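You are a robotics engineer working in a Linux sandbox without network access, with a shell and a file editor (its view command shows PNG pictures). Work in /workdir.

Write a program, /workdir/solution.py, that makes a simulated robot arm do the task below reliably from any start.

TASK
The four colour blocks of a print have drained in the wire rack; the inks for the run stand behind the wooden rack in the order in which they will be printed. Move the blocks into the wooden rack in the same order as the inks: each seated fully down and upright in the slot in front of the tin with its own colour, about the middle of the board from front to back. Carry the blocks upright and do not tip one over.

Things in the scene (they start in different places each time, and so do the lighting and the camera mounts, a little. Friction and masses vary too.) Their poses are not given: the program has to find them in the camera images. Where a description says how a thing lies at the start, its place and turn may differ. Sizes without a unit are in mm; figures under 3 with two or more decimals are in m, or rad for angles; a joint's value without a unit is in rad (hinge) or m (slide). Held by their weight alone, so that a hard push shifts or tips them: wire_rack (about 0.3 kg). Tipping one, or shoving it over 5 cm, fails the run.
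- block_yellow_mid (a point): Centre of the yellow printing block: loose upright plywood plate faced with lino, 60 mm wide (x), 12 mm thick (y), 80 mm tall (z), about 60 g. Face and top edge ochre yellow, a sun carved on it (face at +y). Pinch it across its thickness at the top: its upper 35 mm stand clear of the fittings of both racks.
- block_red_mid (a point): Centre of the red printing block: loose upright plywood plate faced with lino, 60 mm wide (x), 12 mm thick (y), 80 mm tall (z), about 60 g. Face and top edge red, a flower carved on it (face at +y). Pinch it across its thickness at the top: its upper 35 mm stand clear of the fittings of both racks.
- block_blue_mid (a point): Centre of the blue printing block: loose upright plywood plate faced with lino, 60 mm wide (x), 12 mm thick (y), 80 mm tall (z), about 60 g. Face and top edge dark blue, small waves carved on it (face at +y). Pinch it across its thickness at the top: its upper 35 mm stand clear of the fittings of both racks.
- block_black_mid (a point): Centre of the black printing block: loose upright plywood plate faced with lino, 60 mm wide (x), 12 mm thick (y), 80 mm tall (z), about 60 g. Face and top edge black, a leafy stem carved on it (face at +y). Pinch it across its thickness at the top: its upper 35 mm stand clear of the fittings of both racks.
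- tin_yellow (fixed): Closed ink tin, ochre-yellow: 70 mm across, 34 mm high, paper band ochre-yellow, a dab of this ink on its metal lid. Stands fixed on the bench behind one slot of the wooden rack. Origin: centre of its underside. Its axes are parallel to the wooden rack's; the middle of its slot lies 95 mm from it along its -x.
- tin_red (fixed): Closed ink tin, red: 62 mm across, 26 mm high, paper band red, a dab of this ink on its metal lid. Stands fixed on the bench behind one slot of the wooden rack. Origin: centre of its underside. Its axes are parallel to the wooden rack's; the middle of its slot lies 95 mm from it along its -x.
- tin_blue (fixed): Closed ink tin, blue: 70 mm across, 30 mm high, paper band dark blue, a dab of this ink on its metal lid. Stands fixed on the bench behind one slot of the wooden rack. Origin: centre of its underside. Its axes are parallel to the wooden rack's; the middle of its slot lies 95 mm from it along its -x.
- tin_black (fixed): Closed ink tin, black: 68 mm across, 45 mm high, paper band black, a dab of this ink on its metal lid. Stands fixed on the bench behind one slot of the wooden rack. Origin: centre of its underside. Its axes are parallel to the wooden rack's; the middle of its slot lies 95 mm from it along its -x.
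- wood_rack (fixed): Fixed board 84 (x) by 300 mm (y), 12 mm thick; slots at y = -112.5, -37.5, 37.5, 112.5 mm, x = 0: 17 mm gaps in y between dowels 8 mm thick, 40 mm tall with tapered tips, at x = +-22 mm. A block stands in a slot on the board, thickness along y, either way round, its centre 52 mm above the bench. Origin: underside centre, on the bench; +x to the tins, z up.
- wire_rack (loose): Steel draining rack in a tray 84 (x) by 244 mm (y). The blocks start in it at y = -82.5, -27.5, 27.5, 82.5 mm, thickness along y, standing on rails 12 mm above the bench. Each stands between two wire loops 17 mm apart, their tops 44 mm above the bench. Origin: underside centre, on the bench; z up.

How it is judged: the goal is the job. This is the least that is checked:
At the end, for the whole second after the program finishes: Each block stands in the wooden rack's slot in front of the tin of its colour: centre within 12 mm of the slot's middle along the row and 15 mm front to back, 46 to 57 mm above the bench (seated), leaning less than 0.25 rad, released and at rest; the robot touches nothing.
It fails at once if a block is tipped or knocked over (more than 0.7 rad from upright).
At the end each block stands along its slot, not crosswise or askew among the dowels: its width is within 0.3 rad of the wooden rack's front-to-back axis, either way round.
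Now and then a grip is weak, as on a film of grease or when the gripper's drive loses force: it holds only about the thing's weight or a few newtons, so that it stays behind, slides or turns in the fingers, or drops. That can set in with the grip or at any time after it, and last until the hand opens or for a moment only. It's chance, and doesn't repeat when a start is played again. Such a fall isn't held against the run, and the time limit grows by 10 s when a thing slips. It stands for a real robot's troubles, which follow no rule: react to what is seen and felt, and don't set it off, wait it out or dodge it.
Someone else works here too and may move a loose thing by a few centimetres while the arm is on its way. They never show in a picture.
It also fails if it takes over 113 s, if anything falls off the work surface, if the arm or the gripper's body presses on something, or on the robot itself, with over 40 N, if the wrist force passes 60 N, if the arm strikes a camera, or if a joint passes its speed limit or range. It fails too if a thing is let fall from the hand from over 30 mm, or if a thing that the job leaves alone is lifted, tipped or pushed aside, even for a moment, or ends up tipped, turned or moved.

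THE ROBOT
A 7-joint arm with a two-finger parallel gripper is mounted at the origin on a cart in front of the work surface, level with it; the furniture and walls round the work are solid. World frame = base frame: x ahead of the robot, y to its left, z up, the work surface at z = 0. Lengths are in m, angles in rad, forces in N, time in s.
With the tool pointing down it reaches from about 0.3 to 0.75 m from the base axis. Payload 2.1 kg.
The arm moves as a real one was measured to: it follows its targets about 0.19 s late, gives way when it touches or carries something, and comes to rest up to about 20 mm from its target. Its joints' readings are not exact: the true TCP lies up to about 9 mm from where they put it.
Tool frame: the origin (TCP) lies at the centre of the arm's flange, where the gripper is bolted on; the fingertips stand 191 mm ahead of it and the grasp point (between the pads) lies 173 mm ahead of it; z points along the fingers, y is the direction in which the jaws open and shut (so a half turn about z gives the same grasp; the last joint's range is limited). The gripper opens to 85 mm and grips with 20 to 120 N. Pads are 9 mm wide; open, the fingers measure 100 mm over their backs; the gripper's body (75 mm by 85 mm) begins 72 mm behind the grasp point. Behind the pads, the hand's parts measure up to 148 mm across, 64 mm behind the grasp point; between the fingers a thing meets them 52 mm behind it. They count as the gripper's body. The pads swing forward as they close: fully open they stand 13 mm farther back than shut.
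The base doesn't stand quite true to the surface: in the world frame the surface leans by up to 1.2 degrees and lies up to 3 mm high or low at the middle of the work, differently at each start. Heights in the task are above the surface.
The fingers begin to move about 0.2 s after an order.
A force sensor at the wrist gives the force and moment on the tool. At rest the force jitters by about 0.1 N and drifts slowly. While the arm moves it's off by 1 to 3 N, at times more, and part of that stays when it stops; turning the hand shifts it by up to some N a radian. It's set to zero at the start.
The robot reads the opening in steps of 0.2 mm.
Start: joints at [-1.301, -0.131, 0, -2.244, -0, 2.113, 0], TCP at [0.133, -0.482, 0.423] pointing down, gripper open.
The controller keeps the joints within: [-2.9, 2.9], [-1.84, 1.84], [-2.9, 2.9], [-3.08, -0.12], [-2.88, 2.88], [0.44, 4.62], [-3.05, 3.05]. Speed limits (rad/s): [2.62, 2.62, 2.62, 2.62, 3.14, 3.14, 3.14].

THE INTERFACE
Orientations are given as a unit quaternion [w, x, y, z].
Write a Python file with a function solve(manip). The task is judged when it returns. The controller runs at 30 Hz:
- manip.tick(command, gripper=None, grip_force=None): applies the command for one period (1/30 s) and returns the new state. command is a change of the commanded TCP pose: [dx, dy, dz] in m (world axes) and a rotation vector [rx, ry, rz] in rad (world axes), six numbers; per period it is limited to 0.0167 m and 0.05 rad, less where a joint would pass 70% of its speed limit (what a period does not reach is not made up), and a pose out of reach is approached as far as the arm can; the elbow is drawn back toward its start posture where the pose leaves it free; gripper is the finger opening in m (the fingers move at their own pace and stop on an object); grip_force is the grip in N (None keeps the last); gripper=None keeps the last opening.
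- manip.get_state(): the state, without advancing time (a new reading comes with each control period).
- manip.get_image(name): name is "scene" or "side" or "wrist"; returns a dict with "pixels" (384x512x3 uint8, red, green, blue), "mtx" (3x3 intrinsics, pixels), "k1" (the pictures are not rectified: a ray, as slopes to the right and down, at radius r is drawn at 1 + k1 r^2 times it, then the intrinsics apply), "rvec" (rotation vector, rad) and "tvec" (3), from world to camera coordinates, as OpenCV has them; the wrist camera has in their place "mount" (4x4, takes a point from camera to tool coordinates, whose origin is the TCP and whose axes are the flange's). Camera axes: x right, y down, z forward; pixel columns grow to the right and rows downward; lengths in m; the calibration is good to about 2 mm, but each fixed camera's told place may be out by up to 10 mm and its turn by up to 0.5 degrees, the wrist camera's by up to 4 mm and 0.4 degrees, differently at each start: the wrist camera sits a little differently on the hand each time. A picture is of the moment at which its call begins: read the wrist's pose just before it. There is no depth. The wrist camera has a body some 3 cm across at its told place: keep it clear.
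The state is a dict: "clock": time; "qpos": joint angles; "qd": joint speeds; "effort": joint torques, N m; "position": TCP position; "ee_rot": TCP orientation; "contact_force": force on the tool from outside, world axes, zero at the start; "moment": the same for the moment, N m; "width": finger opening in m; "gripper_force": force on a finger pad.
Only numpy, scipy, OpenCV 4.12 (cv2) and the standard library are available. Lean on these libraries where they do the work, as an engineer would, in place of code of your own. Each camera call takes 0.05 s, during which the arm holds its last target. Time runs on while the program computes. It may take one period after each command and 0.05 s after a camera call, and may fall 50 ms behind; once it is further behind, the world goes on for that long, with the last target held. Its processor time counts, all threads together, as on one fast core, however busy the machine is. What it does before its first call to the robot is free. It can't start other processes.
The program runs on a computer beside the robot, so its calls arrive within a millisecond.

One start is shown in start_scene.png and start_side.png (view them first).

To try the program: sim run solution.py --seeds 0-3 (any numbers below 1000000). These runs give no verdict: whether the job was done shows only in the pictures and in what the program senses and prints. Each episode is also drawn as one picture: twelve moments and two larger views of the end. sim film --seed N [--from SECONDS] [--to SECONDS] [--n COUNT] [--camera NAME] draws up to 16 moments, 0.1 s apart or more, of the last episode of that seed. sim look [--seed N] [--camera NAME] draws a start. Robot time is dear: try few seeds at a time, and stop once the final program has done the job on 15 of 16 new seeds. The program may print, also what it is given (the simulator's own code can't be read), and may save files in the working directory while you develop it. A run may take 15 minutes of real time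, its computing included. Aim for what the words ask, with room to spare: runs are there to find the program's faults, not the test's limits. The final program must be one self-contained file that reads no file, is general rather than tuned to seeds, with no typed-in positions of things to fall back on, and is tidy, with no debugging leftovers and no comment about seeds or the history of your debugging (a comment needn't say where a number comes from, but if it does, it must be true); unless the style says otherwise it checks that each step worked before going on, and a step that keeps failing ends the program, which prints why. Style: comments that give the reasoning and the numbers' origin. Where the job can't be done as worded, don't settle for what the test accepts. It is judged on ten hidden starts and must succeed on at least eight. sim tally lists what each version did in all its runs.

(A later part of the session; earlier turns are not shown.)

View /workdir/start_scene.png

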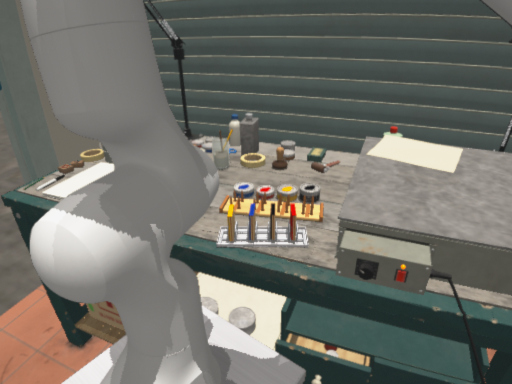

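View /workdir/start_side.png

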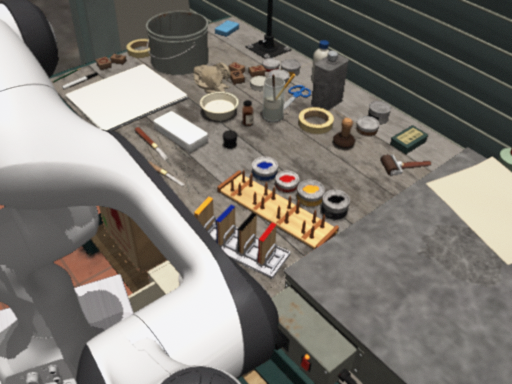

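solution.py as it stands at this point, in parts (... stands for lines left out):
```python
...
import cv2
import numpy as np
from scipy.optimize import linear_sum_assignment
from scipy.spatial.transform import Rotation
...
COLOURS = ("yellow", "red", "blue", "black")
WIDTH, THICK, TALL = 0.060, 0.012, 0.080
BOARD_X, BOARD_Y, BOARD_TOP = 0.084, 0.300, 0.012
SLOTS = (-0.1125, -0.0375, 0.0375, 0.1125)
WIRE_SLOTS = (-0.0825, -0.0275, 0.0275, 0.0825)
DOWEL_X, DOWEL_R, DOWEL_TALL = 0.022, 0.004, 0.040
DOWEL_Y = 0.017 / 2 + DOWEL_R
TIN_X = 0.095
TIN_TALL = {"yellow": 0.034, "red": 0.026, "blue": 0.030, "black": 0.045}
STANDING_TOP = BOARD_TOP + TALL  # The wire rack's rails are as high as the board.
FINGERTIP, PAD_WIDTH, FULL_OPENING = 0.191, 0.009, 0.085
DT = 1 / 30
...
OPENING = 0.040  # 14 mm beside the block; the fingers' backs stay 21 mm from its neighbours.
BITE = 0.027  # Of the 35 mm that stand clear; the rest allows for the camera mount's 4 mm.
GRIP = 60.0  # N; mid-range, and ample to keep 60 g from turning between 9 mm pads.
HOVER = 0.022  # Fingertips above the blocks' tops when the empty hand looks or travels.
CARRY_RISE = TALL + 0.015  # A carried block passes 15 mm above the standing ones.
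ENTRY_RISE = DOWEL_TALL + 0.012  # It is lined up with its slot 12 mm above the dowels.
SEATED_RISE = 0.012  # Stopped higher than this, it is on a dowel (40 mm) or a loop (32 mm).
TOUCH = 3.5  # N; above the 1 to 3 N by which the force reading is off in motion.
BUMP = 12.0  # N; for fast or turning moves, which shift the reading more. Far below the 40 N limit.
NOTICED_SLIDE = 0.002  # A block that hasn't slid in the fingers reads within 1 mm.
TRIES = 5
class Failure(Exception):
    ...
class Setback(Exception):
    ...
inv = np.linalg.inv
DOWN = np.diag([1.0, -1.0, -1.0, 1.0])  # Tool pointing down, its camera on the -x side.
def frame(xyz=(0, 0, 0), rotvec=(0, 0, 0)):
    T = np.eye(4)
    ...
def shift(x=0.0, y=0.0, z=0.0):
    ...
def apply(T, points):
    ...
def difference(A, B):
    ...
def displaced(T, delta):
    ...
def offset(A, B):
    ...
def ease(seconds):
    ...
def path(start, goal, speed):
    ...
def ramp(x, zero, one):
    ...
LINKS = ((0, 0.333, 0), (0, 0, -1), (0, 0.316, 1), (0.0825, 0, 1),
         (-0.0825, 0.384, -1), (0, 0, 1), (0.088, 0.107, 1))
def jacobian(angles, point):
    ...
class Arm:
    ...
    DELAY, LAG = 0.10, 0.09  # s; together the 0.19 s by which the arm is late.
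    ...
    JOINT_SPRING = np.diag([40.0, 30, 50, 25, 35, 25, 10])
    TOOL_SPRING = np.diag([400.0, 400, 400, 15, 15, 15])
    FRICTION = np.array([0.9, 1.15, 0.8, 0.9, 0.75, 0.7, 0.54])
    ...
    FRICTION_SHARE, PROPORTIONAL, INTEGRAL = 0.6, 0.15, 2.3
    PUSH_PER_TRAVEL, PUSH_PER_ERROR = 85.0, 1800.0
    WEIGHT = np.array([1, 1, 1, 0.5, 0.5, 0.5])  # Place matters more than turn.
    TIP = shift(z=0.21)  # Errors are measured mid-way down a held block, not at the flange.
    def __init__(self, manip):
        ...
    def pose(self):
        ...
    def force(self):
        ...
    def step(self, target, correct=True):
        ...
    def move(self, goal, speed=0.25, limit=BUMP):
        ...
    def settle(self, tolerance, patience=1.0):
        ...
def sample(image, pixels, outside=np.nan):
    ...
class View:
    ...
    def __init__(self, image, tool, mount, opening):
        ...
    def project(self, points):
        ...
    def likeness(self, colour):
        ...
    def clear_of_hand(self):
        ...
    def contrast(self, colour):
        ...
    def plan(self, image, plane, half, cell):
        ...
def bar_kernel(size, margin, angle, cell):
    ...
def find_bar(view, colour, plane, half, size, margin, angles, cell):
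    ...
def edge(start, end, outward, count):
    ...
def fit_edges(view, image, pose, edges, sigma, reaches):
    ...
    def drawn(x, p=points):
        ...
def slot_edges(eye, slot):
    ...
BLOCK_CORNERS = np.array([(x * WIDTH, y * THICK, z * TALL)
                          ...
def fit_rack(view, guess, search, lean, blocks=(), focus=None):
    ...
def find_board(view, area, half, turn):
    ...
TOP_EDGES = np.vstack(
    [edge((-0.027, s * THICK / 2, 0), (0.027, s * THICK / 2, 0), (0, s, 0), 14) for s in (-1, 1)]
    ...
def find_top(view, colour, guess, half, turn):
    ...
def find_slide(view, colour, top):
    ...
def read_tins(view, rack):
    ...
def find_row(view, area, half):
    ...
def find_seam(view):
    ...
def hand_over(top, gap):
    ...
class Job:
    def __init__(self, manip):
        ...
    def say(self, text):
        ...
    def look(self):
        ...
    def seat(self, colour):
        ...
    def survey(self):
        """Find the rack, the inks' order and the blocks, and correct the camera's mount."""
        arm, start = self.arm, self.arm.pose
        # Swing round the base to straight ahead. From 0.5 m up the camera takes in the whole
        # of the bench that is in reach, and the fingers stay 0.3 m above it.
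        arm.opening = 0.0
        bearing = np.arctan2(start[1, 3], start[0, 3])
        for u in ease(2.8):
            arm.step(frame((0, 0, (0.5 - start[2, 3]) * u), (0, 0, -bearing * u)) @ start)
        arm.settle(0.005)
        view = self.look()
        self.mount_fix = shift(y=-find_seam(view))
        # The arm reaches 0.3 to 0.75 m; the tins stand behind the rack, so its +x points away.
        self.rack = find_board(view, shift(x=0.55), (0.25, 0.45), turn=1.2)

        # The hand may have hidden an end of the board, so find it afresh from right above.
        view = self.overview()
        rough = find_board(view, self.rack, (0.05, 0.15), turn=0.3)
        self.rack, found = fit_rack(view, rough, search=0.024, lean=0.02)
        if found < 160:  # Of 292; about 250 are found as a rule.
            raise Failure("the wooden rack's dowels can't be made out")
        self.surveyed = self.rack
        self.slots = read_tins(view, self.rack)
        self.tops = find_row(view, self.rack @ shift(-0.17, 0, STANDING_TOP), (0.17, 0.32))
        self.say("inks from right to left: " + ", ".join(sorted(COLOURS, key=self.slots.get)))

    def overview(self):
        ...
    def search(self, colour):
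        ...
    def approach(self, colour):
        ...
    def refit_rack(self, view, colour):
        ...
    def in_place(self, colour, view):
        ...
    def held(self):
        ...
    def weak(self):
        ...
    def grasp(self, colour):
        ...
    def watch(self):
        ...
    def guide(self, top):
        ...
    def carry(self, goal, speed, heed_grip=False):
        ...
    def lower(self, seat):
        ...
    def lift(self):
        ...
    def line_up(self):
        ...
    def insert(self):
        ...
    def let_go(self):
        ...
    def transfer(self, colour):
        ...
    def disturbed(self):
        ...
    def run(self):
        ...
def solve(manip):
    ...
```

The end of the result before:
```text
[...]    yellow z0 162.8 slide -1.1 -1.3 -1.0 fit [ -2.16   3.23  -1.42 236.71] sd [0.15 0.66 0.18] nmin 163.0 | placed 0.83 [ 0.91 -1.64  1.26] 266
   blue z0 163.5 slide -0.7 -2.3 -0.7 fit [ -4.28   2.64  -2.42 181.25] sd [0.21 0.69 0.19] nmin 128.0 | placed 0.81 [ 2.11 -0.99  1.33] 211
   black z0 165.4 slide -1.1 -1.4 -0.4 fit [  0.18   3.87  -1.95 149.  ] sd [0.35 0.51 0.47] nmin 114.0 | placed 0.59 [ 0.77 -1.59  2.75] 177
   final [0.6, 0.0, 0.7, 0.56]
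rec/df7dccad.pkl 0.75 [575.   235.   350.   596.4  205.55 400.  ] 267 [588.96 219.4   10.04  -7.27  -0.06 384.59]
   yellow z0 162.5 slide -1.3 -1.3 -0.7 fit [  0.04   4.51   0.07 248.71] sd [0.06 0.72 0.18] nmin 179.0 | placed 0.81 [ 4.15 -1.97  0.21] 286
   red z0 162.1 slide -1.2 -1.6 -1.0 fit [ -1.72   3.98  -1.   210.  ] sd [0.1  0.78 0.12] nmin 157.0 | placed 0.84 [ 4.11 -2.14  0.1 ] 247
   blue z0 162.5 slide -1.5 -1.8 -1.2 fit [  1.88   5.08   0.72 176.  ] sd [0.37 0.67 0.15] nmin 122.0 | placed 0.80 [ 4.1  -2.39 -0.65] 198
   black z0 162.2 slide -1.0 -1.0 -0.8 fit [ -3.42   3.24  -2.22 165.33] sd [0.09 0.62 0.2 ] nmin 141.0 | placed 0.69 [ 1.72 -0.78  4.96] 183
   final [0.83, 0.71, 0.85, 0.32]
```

```bash
cd /workdir; sed -i 's/rough, search=0.024/rough, search=0.036/' solution.py; mkdir -p rec_old; mv rec/* rec_old; cat solution.py dev/rec.py > dev/run.py; sim run dev/run.py --seeds 8-15
```

```text
seed 8: ran (7.74 s, 0.07 s of it while the program computed)
  peaks (forces smoothed over 0.04 s; joint_speed as a share of its limit): {'wrist_N': 1.11, 'joint_speed': 0.19}
  printed:
       6.4 s  stopped: the colours of the tins can't be read
    rec 0b7bda06
seed 9: ran (7.43 s, 0.07 s of it while the program computed)
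  peaks (forces smoothed over 0.04 s; joint_speed as a share of its limit): {'wrist_N': 1.11, 'joint_speed': 0.18}
  printed:
       6.1 s  stopped: the colours of the tins can't be read
    rec 6b304d7e
seed 10: ran (48.23 s, 0.47 s of it while the program computed)
  peaks (forces smoothed over 0.04 s; joint_speed as a share of its limit): {'wrist_N': 4.79, 'joint_speed': 0.38}
  printed:
       6.1 s  inks from right to left: blue, black, red, yellow
      16.4 s  black stands +1.2 mm along its slot, -1.0 mm across, +0.5 mm high, turned +0.00 rad
      25.7 s  blue stands +1.7 mm along its slot, -0.8 mm across, +0.8 mm high, turned +0.01 rad
      35.4 s  red stands +1.7 mm along its slot, -1.0 mm across, -0.1 mm high, turned +0.00 rad
      45.5 s  yellow stands +1.8 mm along its slot, -0.9 mm across, +1.0 mm high, turned +0.00 rad
      46.8 s  all four blocks stand in front of their inks
    rec 04014072
seed 11: ran (47.78 s, 0.37 s of it while the program computed)
  peaks (forces smoothed over 0.04 s; joint_speed as a share of its limit): {'wrist_N': 3.7, 'joint_speed': 0.34}
  printed:
       6.1 s  inks from right to left: black, blue, yellow, red
      15.7 s  blue stands +2.3 mm along its slot, +0.1 mm across, -0.4 mm high, turned -0.01 rad
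      25.0 s  red stands +2.5 mm along its slot, +0.5 mm across, -0.7 mm high, turned -0.00 rad
      34.3 s  yellow stands +2.4 mm along its slot, +0.2 mm across, +0.8 mm high, turned -0.00 rad
      45.1 s  black stands +1.5 mm along its slot, +0.2 mm across, +2.1 mm high, turned -0.02 rad
      46.4 s  all four blocks stand in front of their inks
    rec 8cef4ec4
seed 12: ran (49.91 s, 0.47 s of it while the program computed)
  peaks (forces smoothed over 0.04 s; joint_speed as a share of its limit): {'wrist_N': 4.18, 'joint_speed': 0.38}
  printed:
       6.3 s  inks from right to left: black, blue, yellow, red
      16.7 s  blue stands +1.6 mm along its slot, -1.6 mm across, +1.1 mm high, turned +0.00 rad
      21.7 s  black has slid +3 mm in the fingers
      25.9 s  black stands -0.6 mm along its slot, -0.4 mm across, +2.7 mm high, turned -0.00 rad
      35.9 s  red stands +1.6 mm along its slot, -1.3 mm across, +2.5 mm high, turned +0.00 rad
      45.7 s  yellow stands +2.4 mm along its slot, +0.9 mm across, +1.7 mm high, turned -0.00 rad
      48.5 s  black stands -1.7 mm along its slot, -0.5 mm across, +5.2 mm high, turned +0.00 rad
      48.5 s  all four blocks stand in front of their inks
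    rec a45ce51a
seed 13: ran (51.33 s, 0.48 s of it while the program computed)
  peaks (forces smoothed over 0.04 s; joint_speed as a share of its limit): {'wrist_N': 4.42, 'joint_speed': 0.33}
  printed:
       5.9 s  inks from right to left: blue, red, yellow, black
      15.3 s  yellow stands +1.3 mm along its slot, -1.3 mm across, +0.9 mm high, turned +0.01 rad
      24.7 s  black stands +1.1 mm along its slot, -1.4 mm across, +2.7 mm high, turned +0.00 rad
      28.9 s  red has slid -4 mm in the fingers
      29.0 s  red: the grip went weak, so the block was set back
      38.6 s  red stands +2.2 mm along its slot, -0.1 mm across, -1.2 mm high, turned +0.00 rad
      48.5 s  blue stands +1.5 mm along its slot, +0.5 mm across, -1.3 mm high, turned -0.01 rad
      49.9 s  all four blocks stand in front of their inks
    rec dc2d8a81
seed 14: ran (49.1 s, 0.38 s of it while the program computed)
  peaks (forces smoothed over 0.04 s; joint_speed as a share of its limit): {'wrist_N': 4.44, 'joint_speed': 0.35}
  printed:
       6.2 s  inks from right to left: blue, black, yellow, red
      16.6 s  black stands +2.1 mm along its slot, -1.7 mm across, +0.9 mm high, turned -0.00 rad
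      26.3 s  blue stands +1.8 mm along its slot, -1.2 mm across, +0.8 mm high, turned -0.01 rad
      36.3 s  yellow stands +1.8 mm along its slot, -0.7 mm across, +0.9 mm high, turned -0.00 rad
      46.4 s  red stands +1.7 mm along its slot, -0.9 mm across, +1.0 mm high, turned +0.00 rad
      47.7 s  all four blocks stand in front of their inks
    rec ec8407a8
seed 15: ran (34.76 s, 0.59 s of it while the program computed)
  peaks (forces smoothed over 0.04 s; joint_speed as a share of its limit): {'wrist_N': 3.44, 'joint_speed': 0.4}
  printed:
       6.4 s  inks from right to left: yellow, blue, black, red
      17.1 s  red stands +3.0 mm along its slot, -2.1 mm across, +1.9 mm high, turned -0.01 rad
      33.4 s  stopped: the black block can't be pinned down from close by
    rec dca9814c
seed 8 drawn, picture: /workdir/pics/film_18_8.png
seed 9 drawn, picture: /workdir/pics/film_18_9.png
seed 10 drawn, picture: /workdir/pics/film_18_10.png
seed 11 drawn, picture: /workdir/pics/film_18_11.png
seed 12 drawn, picture: /workdir/pics/film_18_12.png
seed 13 drawn, picture: /workdir/pics/film_18_13.png
seed 14 drawn, picture: /workdir/pics/film_18_14.png
seed 15 drawn, picture: /workdir/pics/film_18_15.png
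8 run
```

```bash
cd /workdir; cat > dev/lib.py <<'E'
import sys,pickle,glob,time;sys.path.insert(0,".")
from solution import *
np.set_printoptions(precision=2,suppress=True,linewidth=220)
def pose(s): return frame(s["position"],Rotation.from_quat(s["ee_rot"],scalar_first=True).as_rotvec())
def show(T): return np.r_[T[:3,3]*1e3,Rotation.from_matrix(T[:3,:3]).as_euler("xyz")*1e3]
def load(f):
    log,ims=pickle.load(open(f if "/" in f else f"rec/{f}.pkl","rb"));s,im=ims[0][1:];fix=shift(y=-find_seam(View(im,pose(s),im["mount"],s["width"])))
    V=[View(im,pose(s),fix@im["mount"],s["width"]) for n,s,im in ims]
    for v,i in zip(V,ims): v.t=i[1]["clock"];v.s=i[1]
    return log,V
def survey(V):
    r=find_board(V[0],shift(.55),(.25,.45),1.2);r=find_board(V[1],r,(.05,.15),.3);return fit_rack(V[1],r,.036,.02)
E
cat > dev/t4.py <<'E'
from lib import *
o=[]
for tag in ("0b7bda06","6b304d7e","dca9814c"):
    log,V=load(tag);r,n=survey(V);print(show(r),n)
    print(np.array([[V[1].plan(V[1].likeness(c),r@shift(TIN_X,y,TIN_TALL[c]),(.008,.008),.002)[0].mean() for y in SLOTS] for c in COLOURS]))
    o.append(V[1].rgb[...,::-1])
for v in V:
    if v.t>16: print(round(v.t,1),show(v.tool))
o+=[v.rgb[...,::-1] for v in V if v.t>17.2][:6]
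cv2.imwrite("dev/m.png",np.vstack([np.hstack(o[k:k+3]) for k in (0,3,6)]))
E
python3 dev/t4.py
```

View /workdir/dev/m.png

```text
[582.   300.32   7.    -5.85  -0.06 480.32] 262
[[0.32 0.   0.   0.  ]
 [0.   1.   0.   0.  ]
 [0.   0.   1.   0.  ]
 [0.13 0.   0.   0.95]]
[598.9  209.49   4.6   -9.21  -0.09 480.43] 161
[[0.67 0.   0.   0.  ]
 [0.   0.   0.   0.99]
 [0.   0.   1.   0.  ]
 [0.01 0.35 0.   0.  ]]
[526.38 338.83   5.66   4.38  -0.01 303.81] 180
[[1.   0.   0.   0.  ]
 [0.   0.   0.   0.73]
 [0.   1.   0.   0.  ]
 [0.   0.   0.61 0.07]]
17.1 [ 491.21  451.34  312.75 3141.22   -7.64  290.41]
18.7 [  431.4    181.34   311.1  -3136.46     7.32   612.37]
20.3 [  502.96   337.57   476.51 -3137.92    -8.34   317.9 ]
22.5 [  324.27   232.1    311.17 -3125.65     1.02  1793.78]
24.6 [  504.62   336.49   477.33 -3140.66   -11.1    319.23]
26.1 [  433.97   194.17   308.69 -3138.61    12.21   593.08]
27.7 [  503.58   336.04   478.75 -3138.05    -9.33   314.7 ]
29.8 [  326.34   226.03   311.66 -3126.59     2.04  1793.63]
31.9 [ 503.89  336.95  477.76 3138.24  -13.51  319.96]
33.4 [ 433.74  194.56  308.86 3140.8    12.46  594.89]
```

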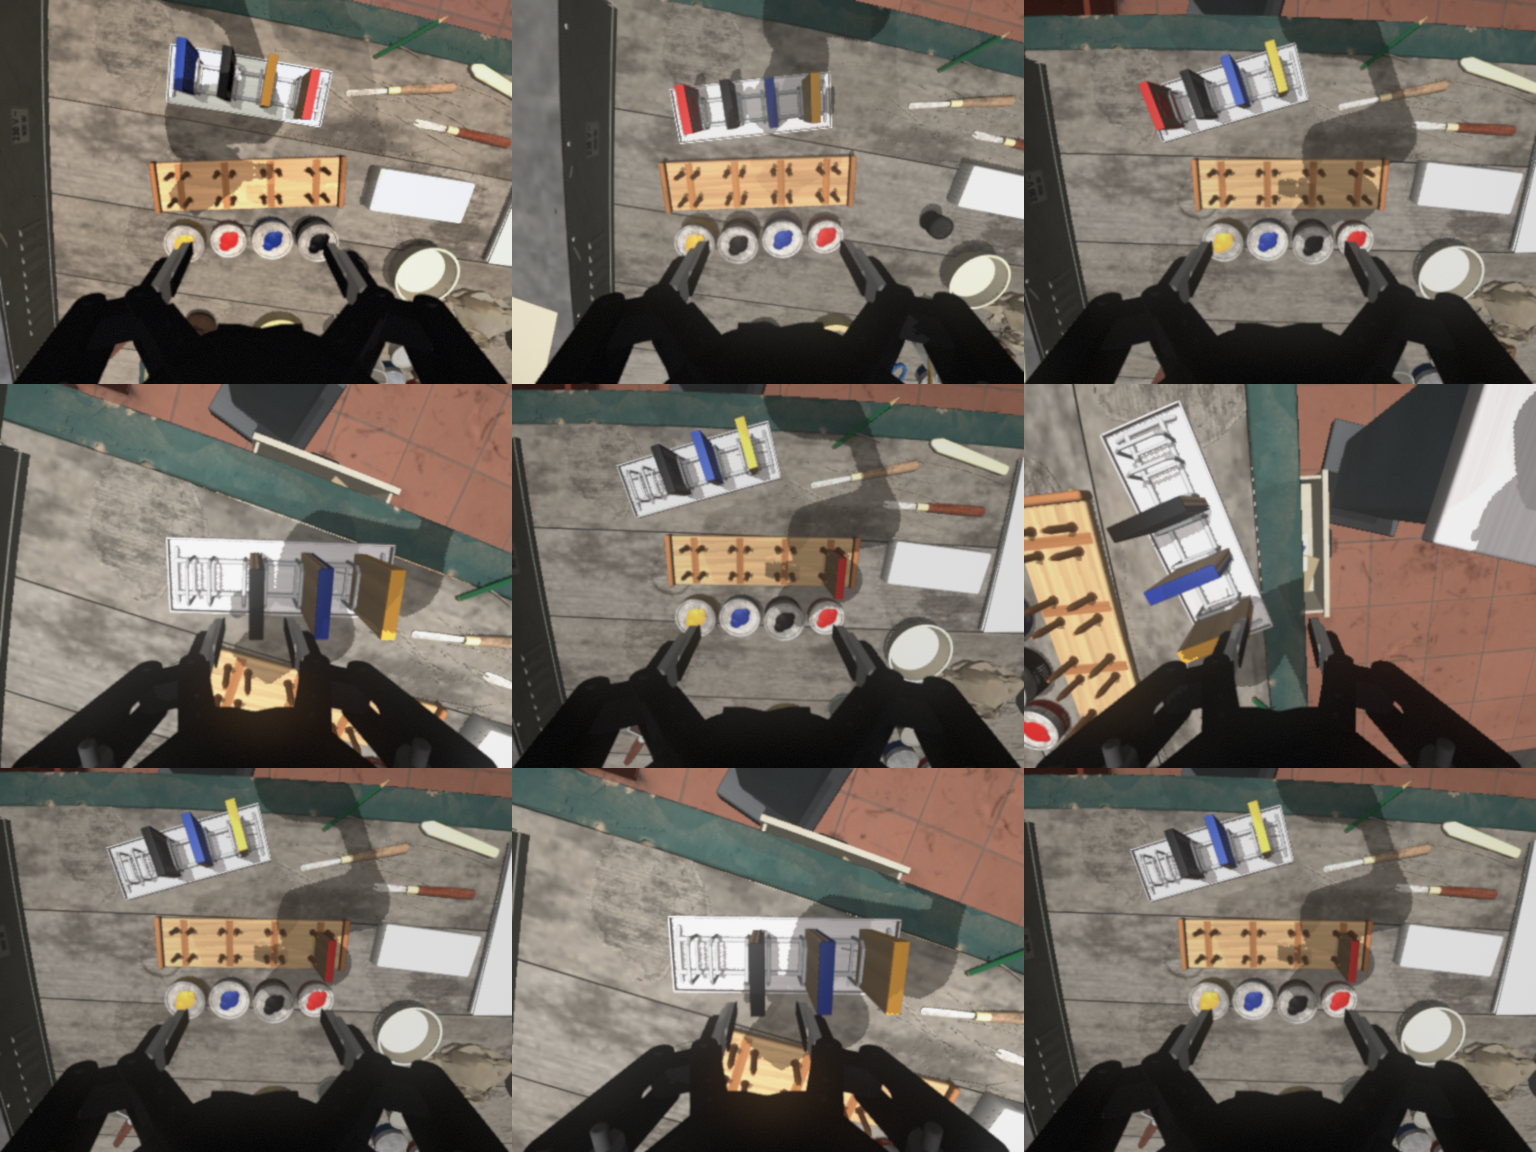

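```bash
cd /workdir; cat > dev/t5.py <<'E'
from lib import *
import solution
cases=[]
for f in sorted(glob.glob("rec*/*.pkl")):
    log,V=load(f);r,n=survey(V);G=[];prev=False
    for i,v in enumerate(V):
        h=.008<v.s["width"]<.013
        if h and not prev:G.append([])
        if h:G[-1].append(i)
        prev=h
    def col(v):
        p=v.project(apply(v.tool,[(-.02,0,.164)]))[None];return [sample(v.likeness(c),p)[0,0] for c in COLOURS[:3]]
    for g in G:
        if max(col(V[g[0]]))<.3:
            src=V[g[0]].tool@shift(z=.164)@DOWN;dst=V[g[-1]].tool@shift(z=.164)@DOWN
            cases+=[(f,"wide",V[1],src,r),(f,"hover",V[g[0]-2],src,r),(f,"down",V[g[0]-1],src,r),(f,"placed",V[g[-1]+1],dst,r),(f,"absent",V[g[0]+3 if 0 else -1],src,r)];break
    if "dca9" in f:
        src=find_bar(V[-1],"black",V[-1].tool@shift(z=.213)@DOWN,(.02,.02),(WIDTH,THICK),.005,[0],.0015)[0];cases+=[(f,"wide",V[1],src,r),(f,"hover",V[-1],src,r)]
L=np.log;old=View.likeness
def tint(v): return ramp(np.maximum(np.abs(cv2.blur(v.r-v.g,(3,3))),cv2.blur(v.b-v.g,(3,3))),.45,.25)
def tint2(v): return ramp(cv2.blur(v.r-v.g,(3,3)),.4,.22)*ramp(cv2.blur(np.maximum(v.b,v.g)-v.r,(3,3)),.35,.2)*ramp(cv2.blur(v.g-v.b,(3,3)),.4,.25)
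def hat(v,k=45): return cv2.morphologyEx(v.g,cv2.MORPH_BLACKHAT,np.ones((k,k),np.uint8))
def med(v): return np.median(v.g[:240:4,::4])
F={"old":lambda v:old(v,"black"),"wide":lambda v:ramp(v.g,L(125),L(40))*tint2(v),
"hat":lambda v:ramp(hat(v),.25,1.)*ramp(v.g,L(130),L(75))*tint2(v),
"hat31":lambda v:ramp(hat(v,31),.2,.9)*ramp(v.g,L(130),L(75))*tint2(v),
"med":lambda v:ramp(med(v)-v.g,.25,1.)*tint2(v),
"medhat":lambda v:np.sqrt(ramp(med(v)-v.g,.2,1.1)*ramp(hat(v),.2,1.))*tint2(v)}
for nm,fn in F.items():
    View.likeness=lambda s,c:fn(s).astype(np.float32) if c=="black" else old(s,c);R={}
    for f,k,v,T,r in cases:
        if k=="absent":continue
        area,half,ang,cell=(r@shift(-.13,0,.092),(.18,.3),np.arange(-1.5,1.51,.1),.002) if k=="wide" else (T,(.06,.07),np.arange(-.4,.41,.1),.0015)
        true=find_bar(v,"black",T,(.012,.012),(WIDTH,THICK),.005,np.arange(-.1,.11,.1),.0015)[1]
        plan,grid=v.plan(v.likeness("black")*v.clear_of_hand(),area,np.add(half,.036),cell)
        S=np.max([cv2.filter2D(plan,-1,bar_kernel((WIDTH,THICK),.005,a,cell)) for a in ang],0);p=apply(inv(T)@area,grid)
        S[((abs(p[...,0])<.05)&(abs(p[...,1])<.02))|(np.abs(grid[...,:2])>half).any(-1)]=0;R.setdefault(k,[]).append((true,S.max()))
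    print(nm)
    for k,x in R.items():
        x=np.array(x);print("  %-6s true"%k,np.sort(x[:,0])[:4],"false",np.sort(x[:,1])[-3:],"margin",np.sort(x[:,0]-x[:,1])[:3],len(x))
E
python3 dev/t5.py; cat > dev/t6.py <<'E'
from lib import *
o=[]
for tag in ("6b304d7e","dca9814c","04014072"):
    log,V=load(tag);v=V[1];r,n=survey(V);print(n);e=np.vstack([slot_edges(offset(r,v.camera),y) for y in SLOTS])
    T,g=fit_edges(v,v.contrast("wood"),r,e,[.001]*6,(2,))
    for src in (v.rgb[...,::-1],cv2.cvtColor(np.clip(v.contrast("wood")*350,0,255).astype(np.uint8),8)):
        im=cv2.resize(src,None,fx=4,fy=4,interpolation=cv2.INTER_CUBIC)
        for a,b in zip(v.project(apply(T,e[:,:3])),g): cv2.circle(im,tuple(np.round((a*4+1.5)*16).astype(int)),20,(0,255,0) if b else (255,0,255),-1,cv2.LINE_AA,4)
        o.append(im[580:880,560:1500])
cv2.imwrite("dev/m.png",np.vstack([np.hstack(o[k:k+2]) for k in(0,2,4)]))
E
python3 dev/t6.py
```

View /workdir/dev/m.png

```text
old
  wide   true [0.08 0.24 0.33 0.37] false [0.35 0.35 0.4 ] margin [-0.11  0.02  0.05] 13
  hover  true [0.23 0.39 0.41 0.5 ] false [0.16 0.16 0.17] margin [0.09 0.32 0.32] 13
  down   true [0.48 0.55 0.59 0.7 ] false [0.17 0.18 0.18] margin [0.44 0.5  0.5 ] 12
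  placed true [0.42 0.45 0.52 0.57] false [0.26 0.26 0.27] margin [0.19 0.24 0.32] 12
wide
  wide   true [0.24 0.34 0.44 0.46] false [0.4  0.42 0.47] margin [-0.01 -0.    0.05] 13
  hover  true [0.37 0.52 0.56 0.66] false [0.21 0.26 0.28] margin [0.11 0.35 0.39] 13
  down   true [0.65 0.66 0.73 0.76] false [0.21 0.21 0.26] margin [0.51 0.55 0.55] 12
  placed true [0.46 0.51 0.52 0.54] false [0.26 0.27 0.33] margin [0.19 0.19 0.27] 12
hat
  wide   true [0.49 0.5  0.52 0.53] false [0.56 0.6  0.63] margin [-0.08  0.03  0.07] 13
  hover  true [0.69 0.7  0.72 0.72] false [0.27 0.4  0.4 ] margin [0.29 0.29 0.48] 13
  down   true [0.76 0.77 0.77 0.78] false [0.26 0.27 0.31] margin [0.47 0.51 0.54] 12
  placed true [0.5  0.54 0.55 0.59] false [0.34 0.4  0.43] margin [0.14 0.19 0.19] 12
hat31
  wide   true [0.5  0.51 0.52 0.53] false [0.48 0.56 0.63] margin [-0.09  0.01  0.07] 13
  hover  true [0.69 0.76 0.76 0.78] false [0.23 0.36 0.46] margin [0.33 0.36 0.55] 13
  down   true [0.78 0.79 0.79 0.79] false [0.23 0.25 0.25] margin [0.53 0.56 0.56] 12
  placed true [0.53 0.58 0.58 0.6 ] false [0.28 0.28 0.4 ] margin [0.18 0.25 0.31] 12
med
  wide   true [0.23 0.34 0.48 0.54] false [0.43 0.43 0.55] margin [-0.09  0.01  0.07] 13
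  hover  true [0.31 0.62 0.65 0.7 ] false [0.17 0.25 0.35] margin [0.15 0.3  0.48] 13
  down   true [0.72 0.75 0.78 0.78] false [0.21 0.21 0.22] margin [0.56 0.59 0.6 ] 12
  placed true [0.43 0.51 0.55 0.56] false [0.27 0.28 0.44] margin [0.07 0.16 0.28] 12
medhat
  wide   true [0.39 0.41 0.49 0.5 ] false [0.42 0.43 0.45] margin [0.06 0.08 0.09] 13
  hover  true [0.47 0.64 0.66 0.69] false [0.23 0.28 0.42] margin [0.19 0.24 0.45] 13
  down   true [0.77 0.78 0.78 0.78] false [0.21 0.23 0.27] margin [0.54 0.56 0.57] 12
  placed true [0.5  0.53 0.53 0.56] false [0.28 0.31 0.4 ] margin [0.13 0.23 0.27] 12
161
180
259
```

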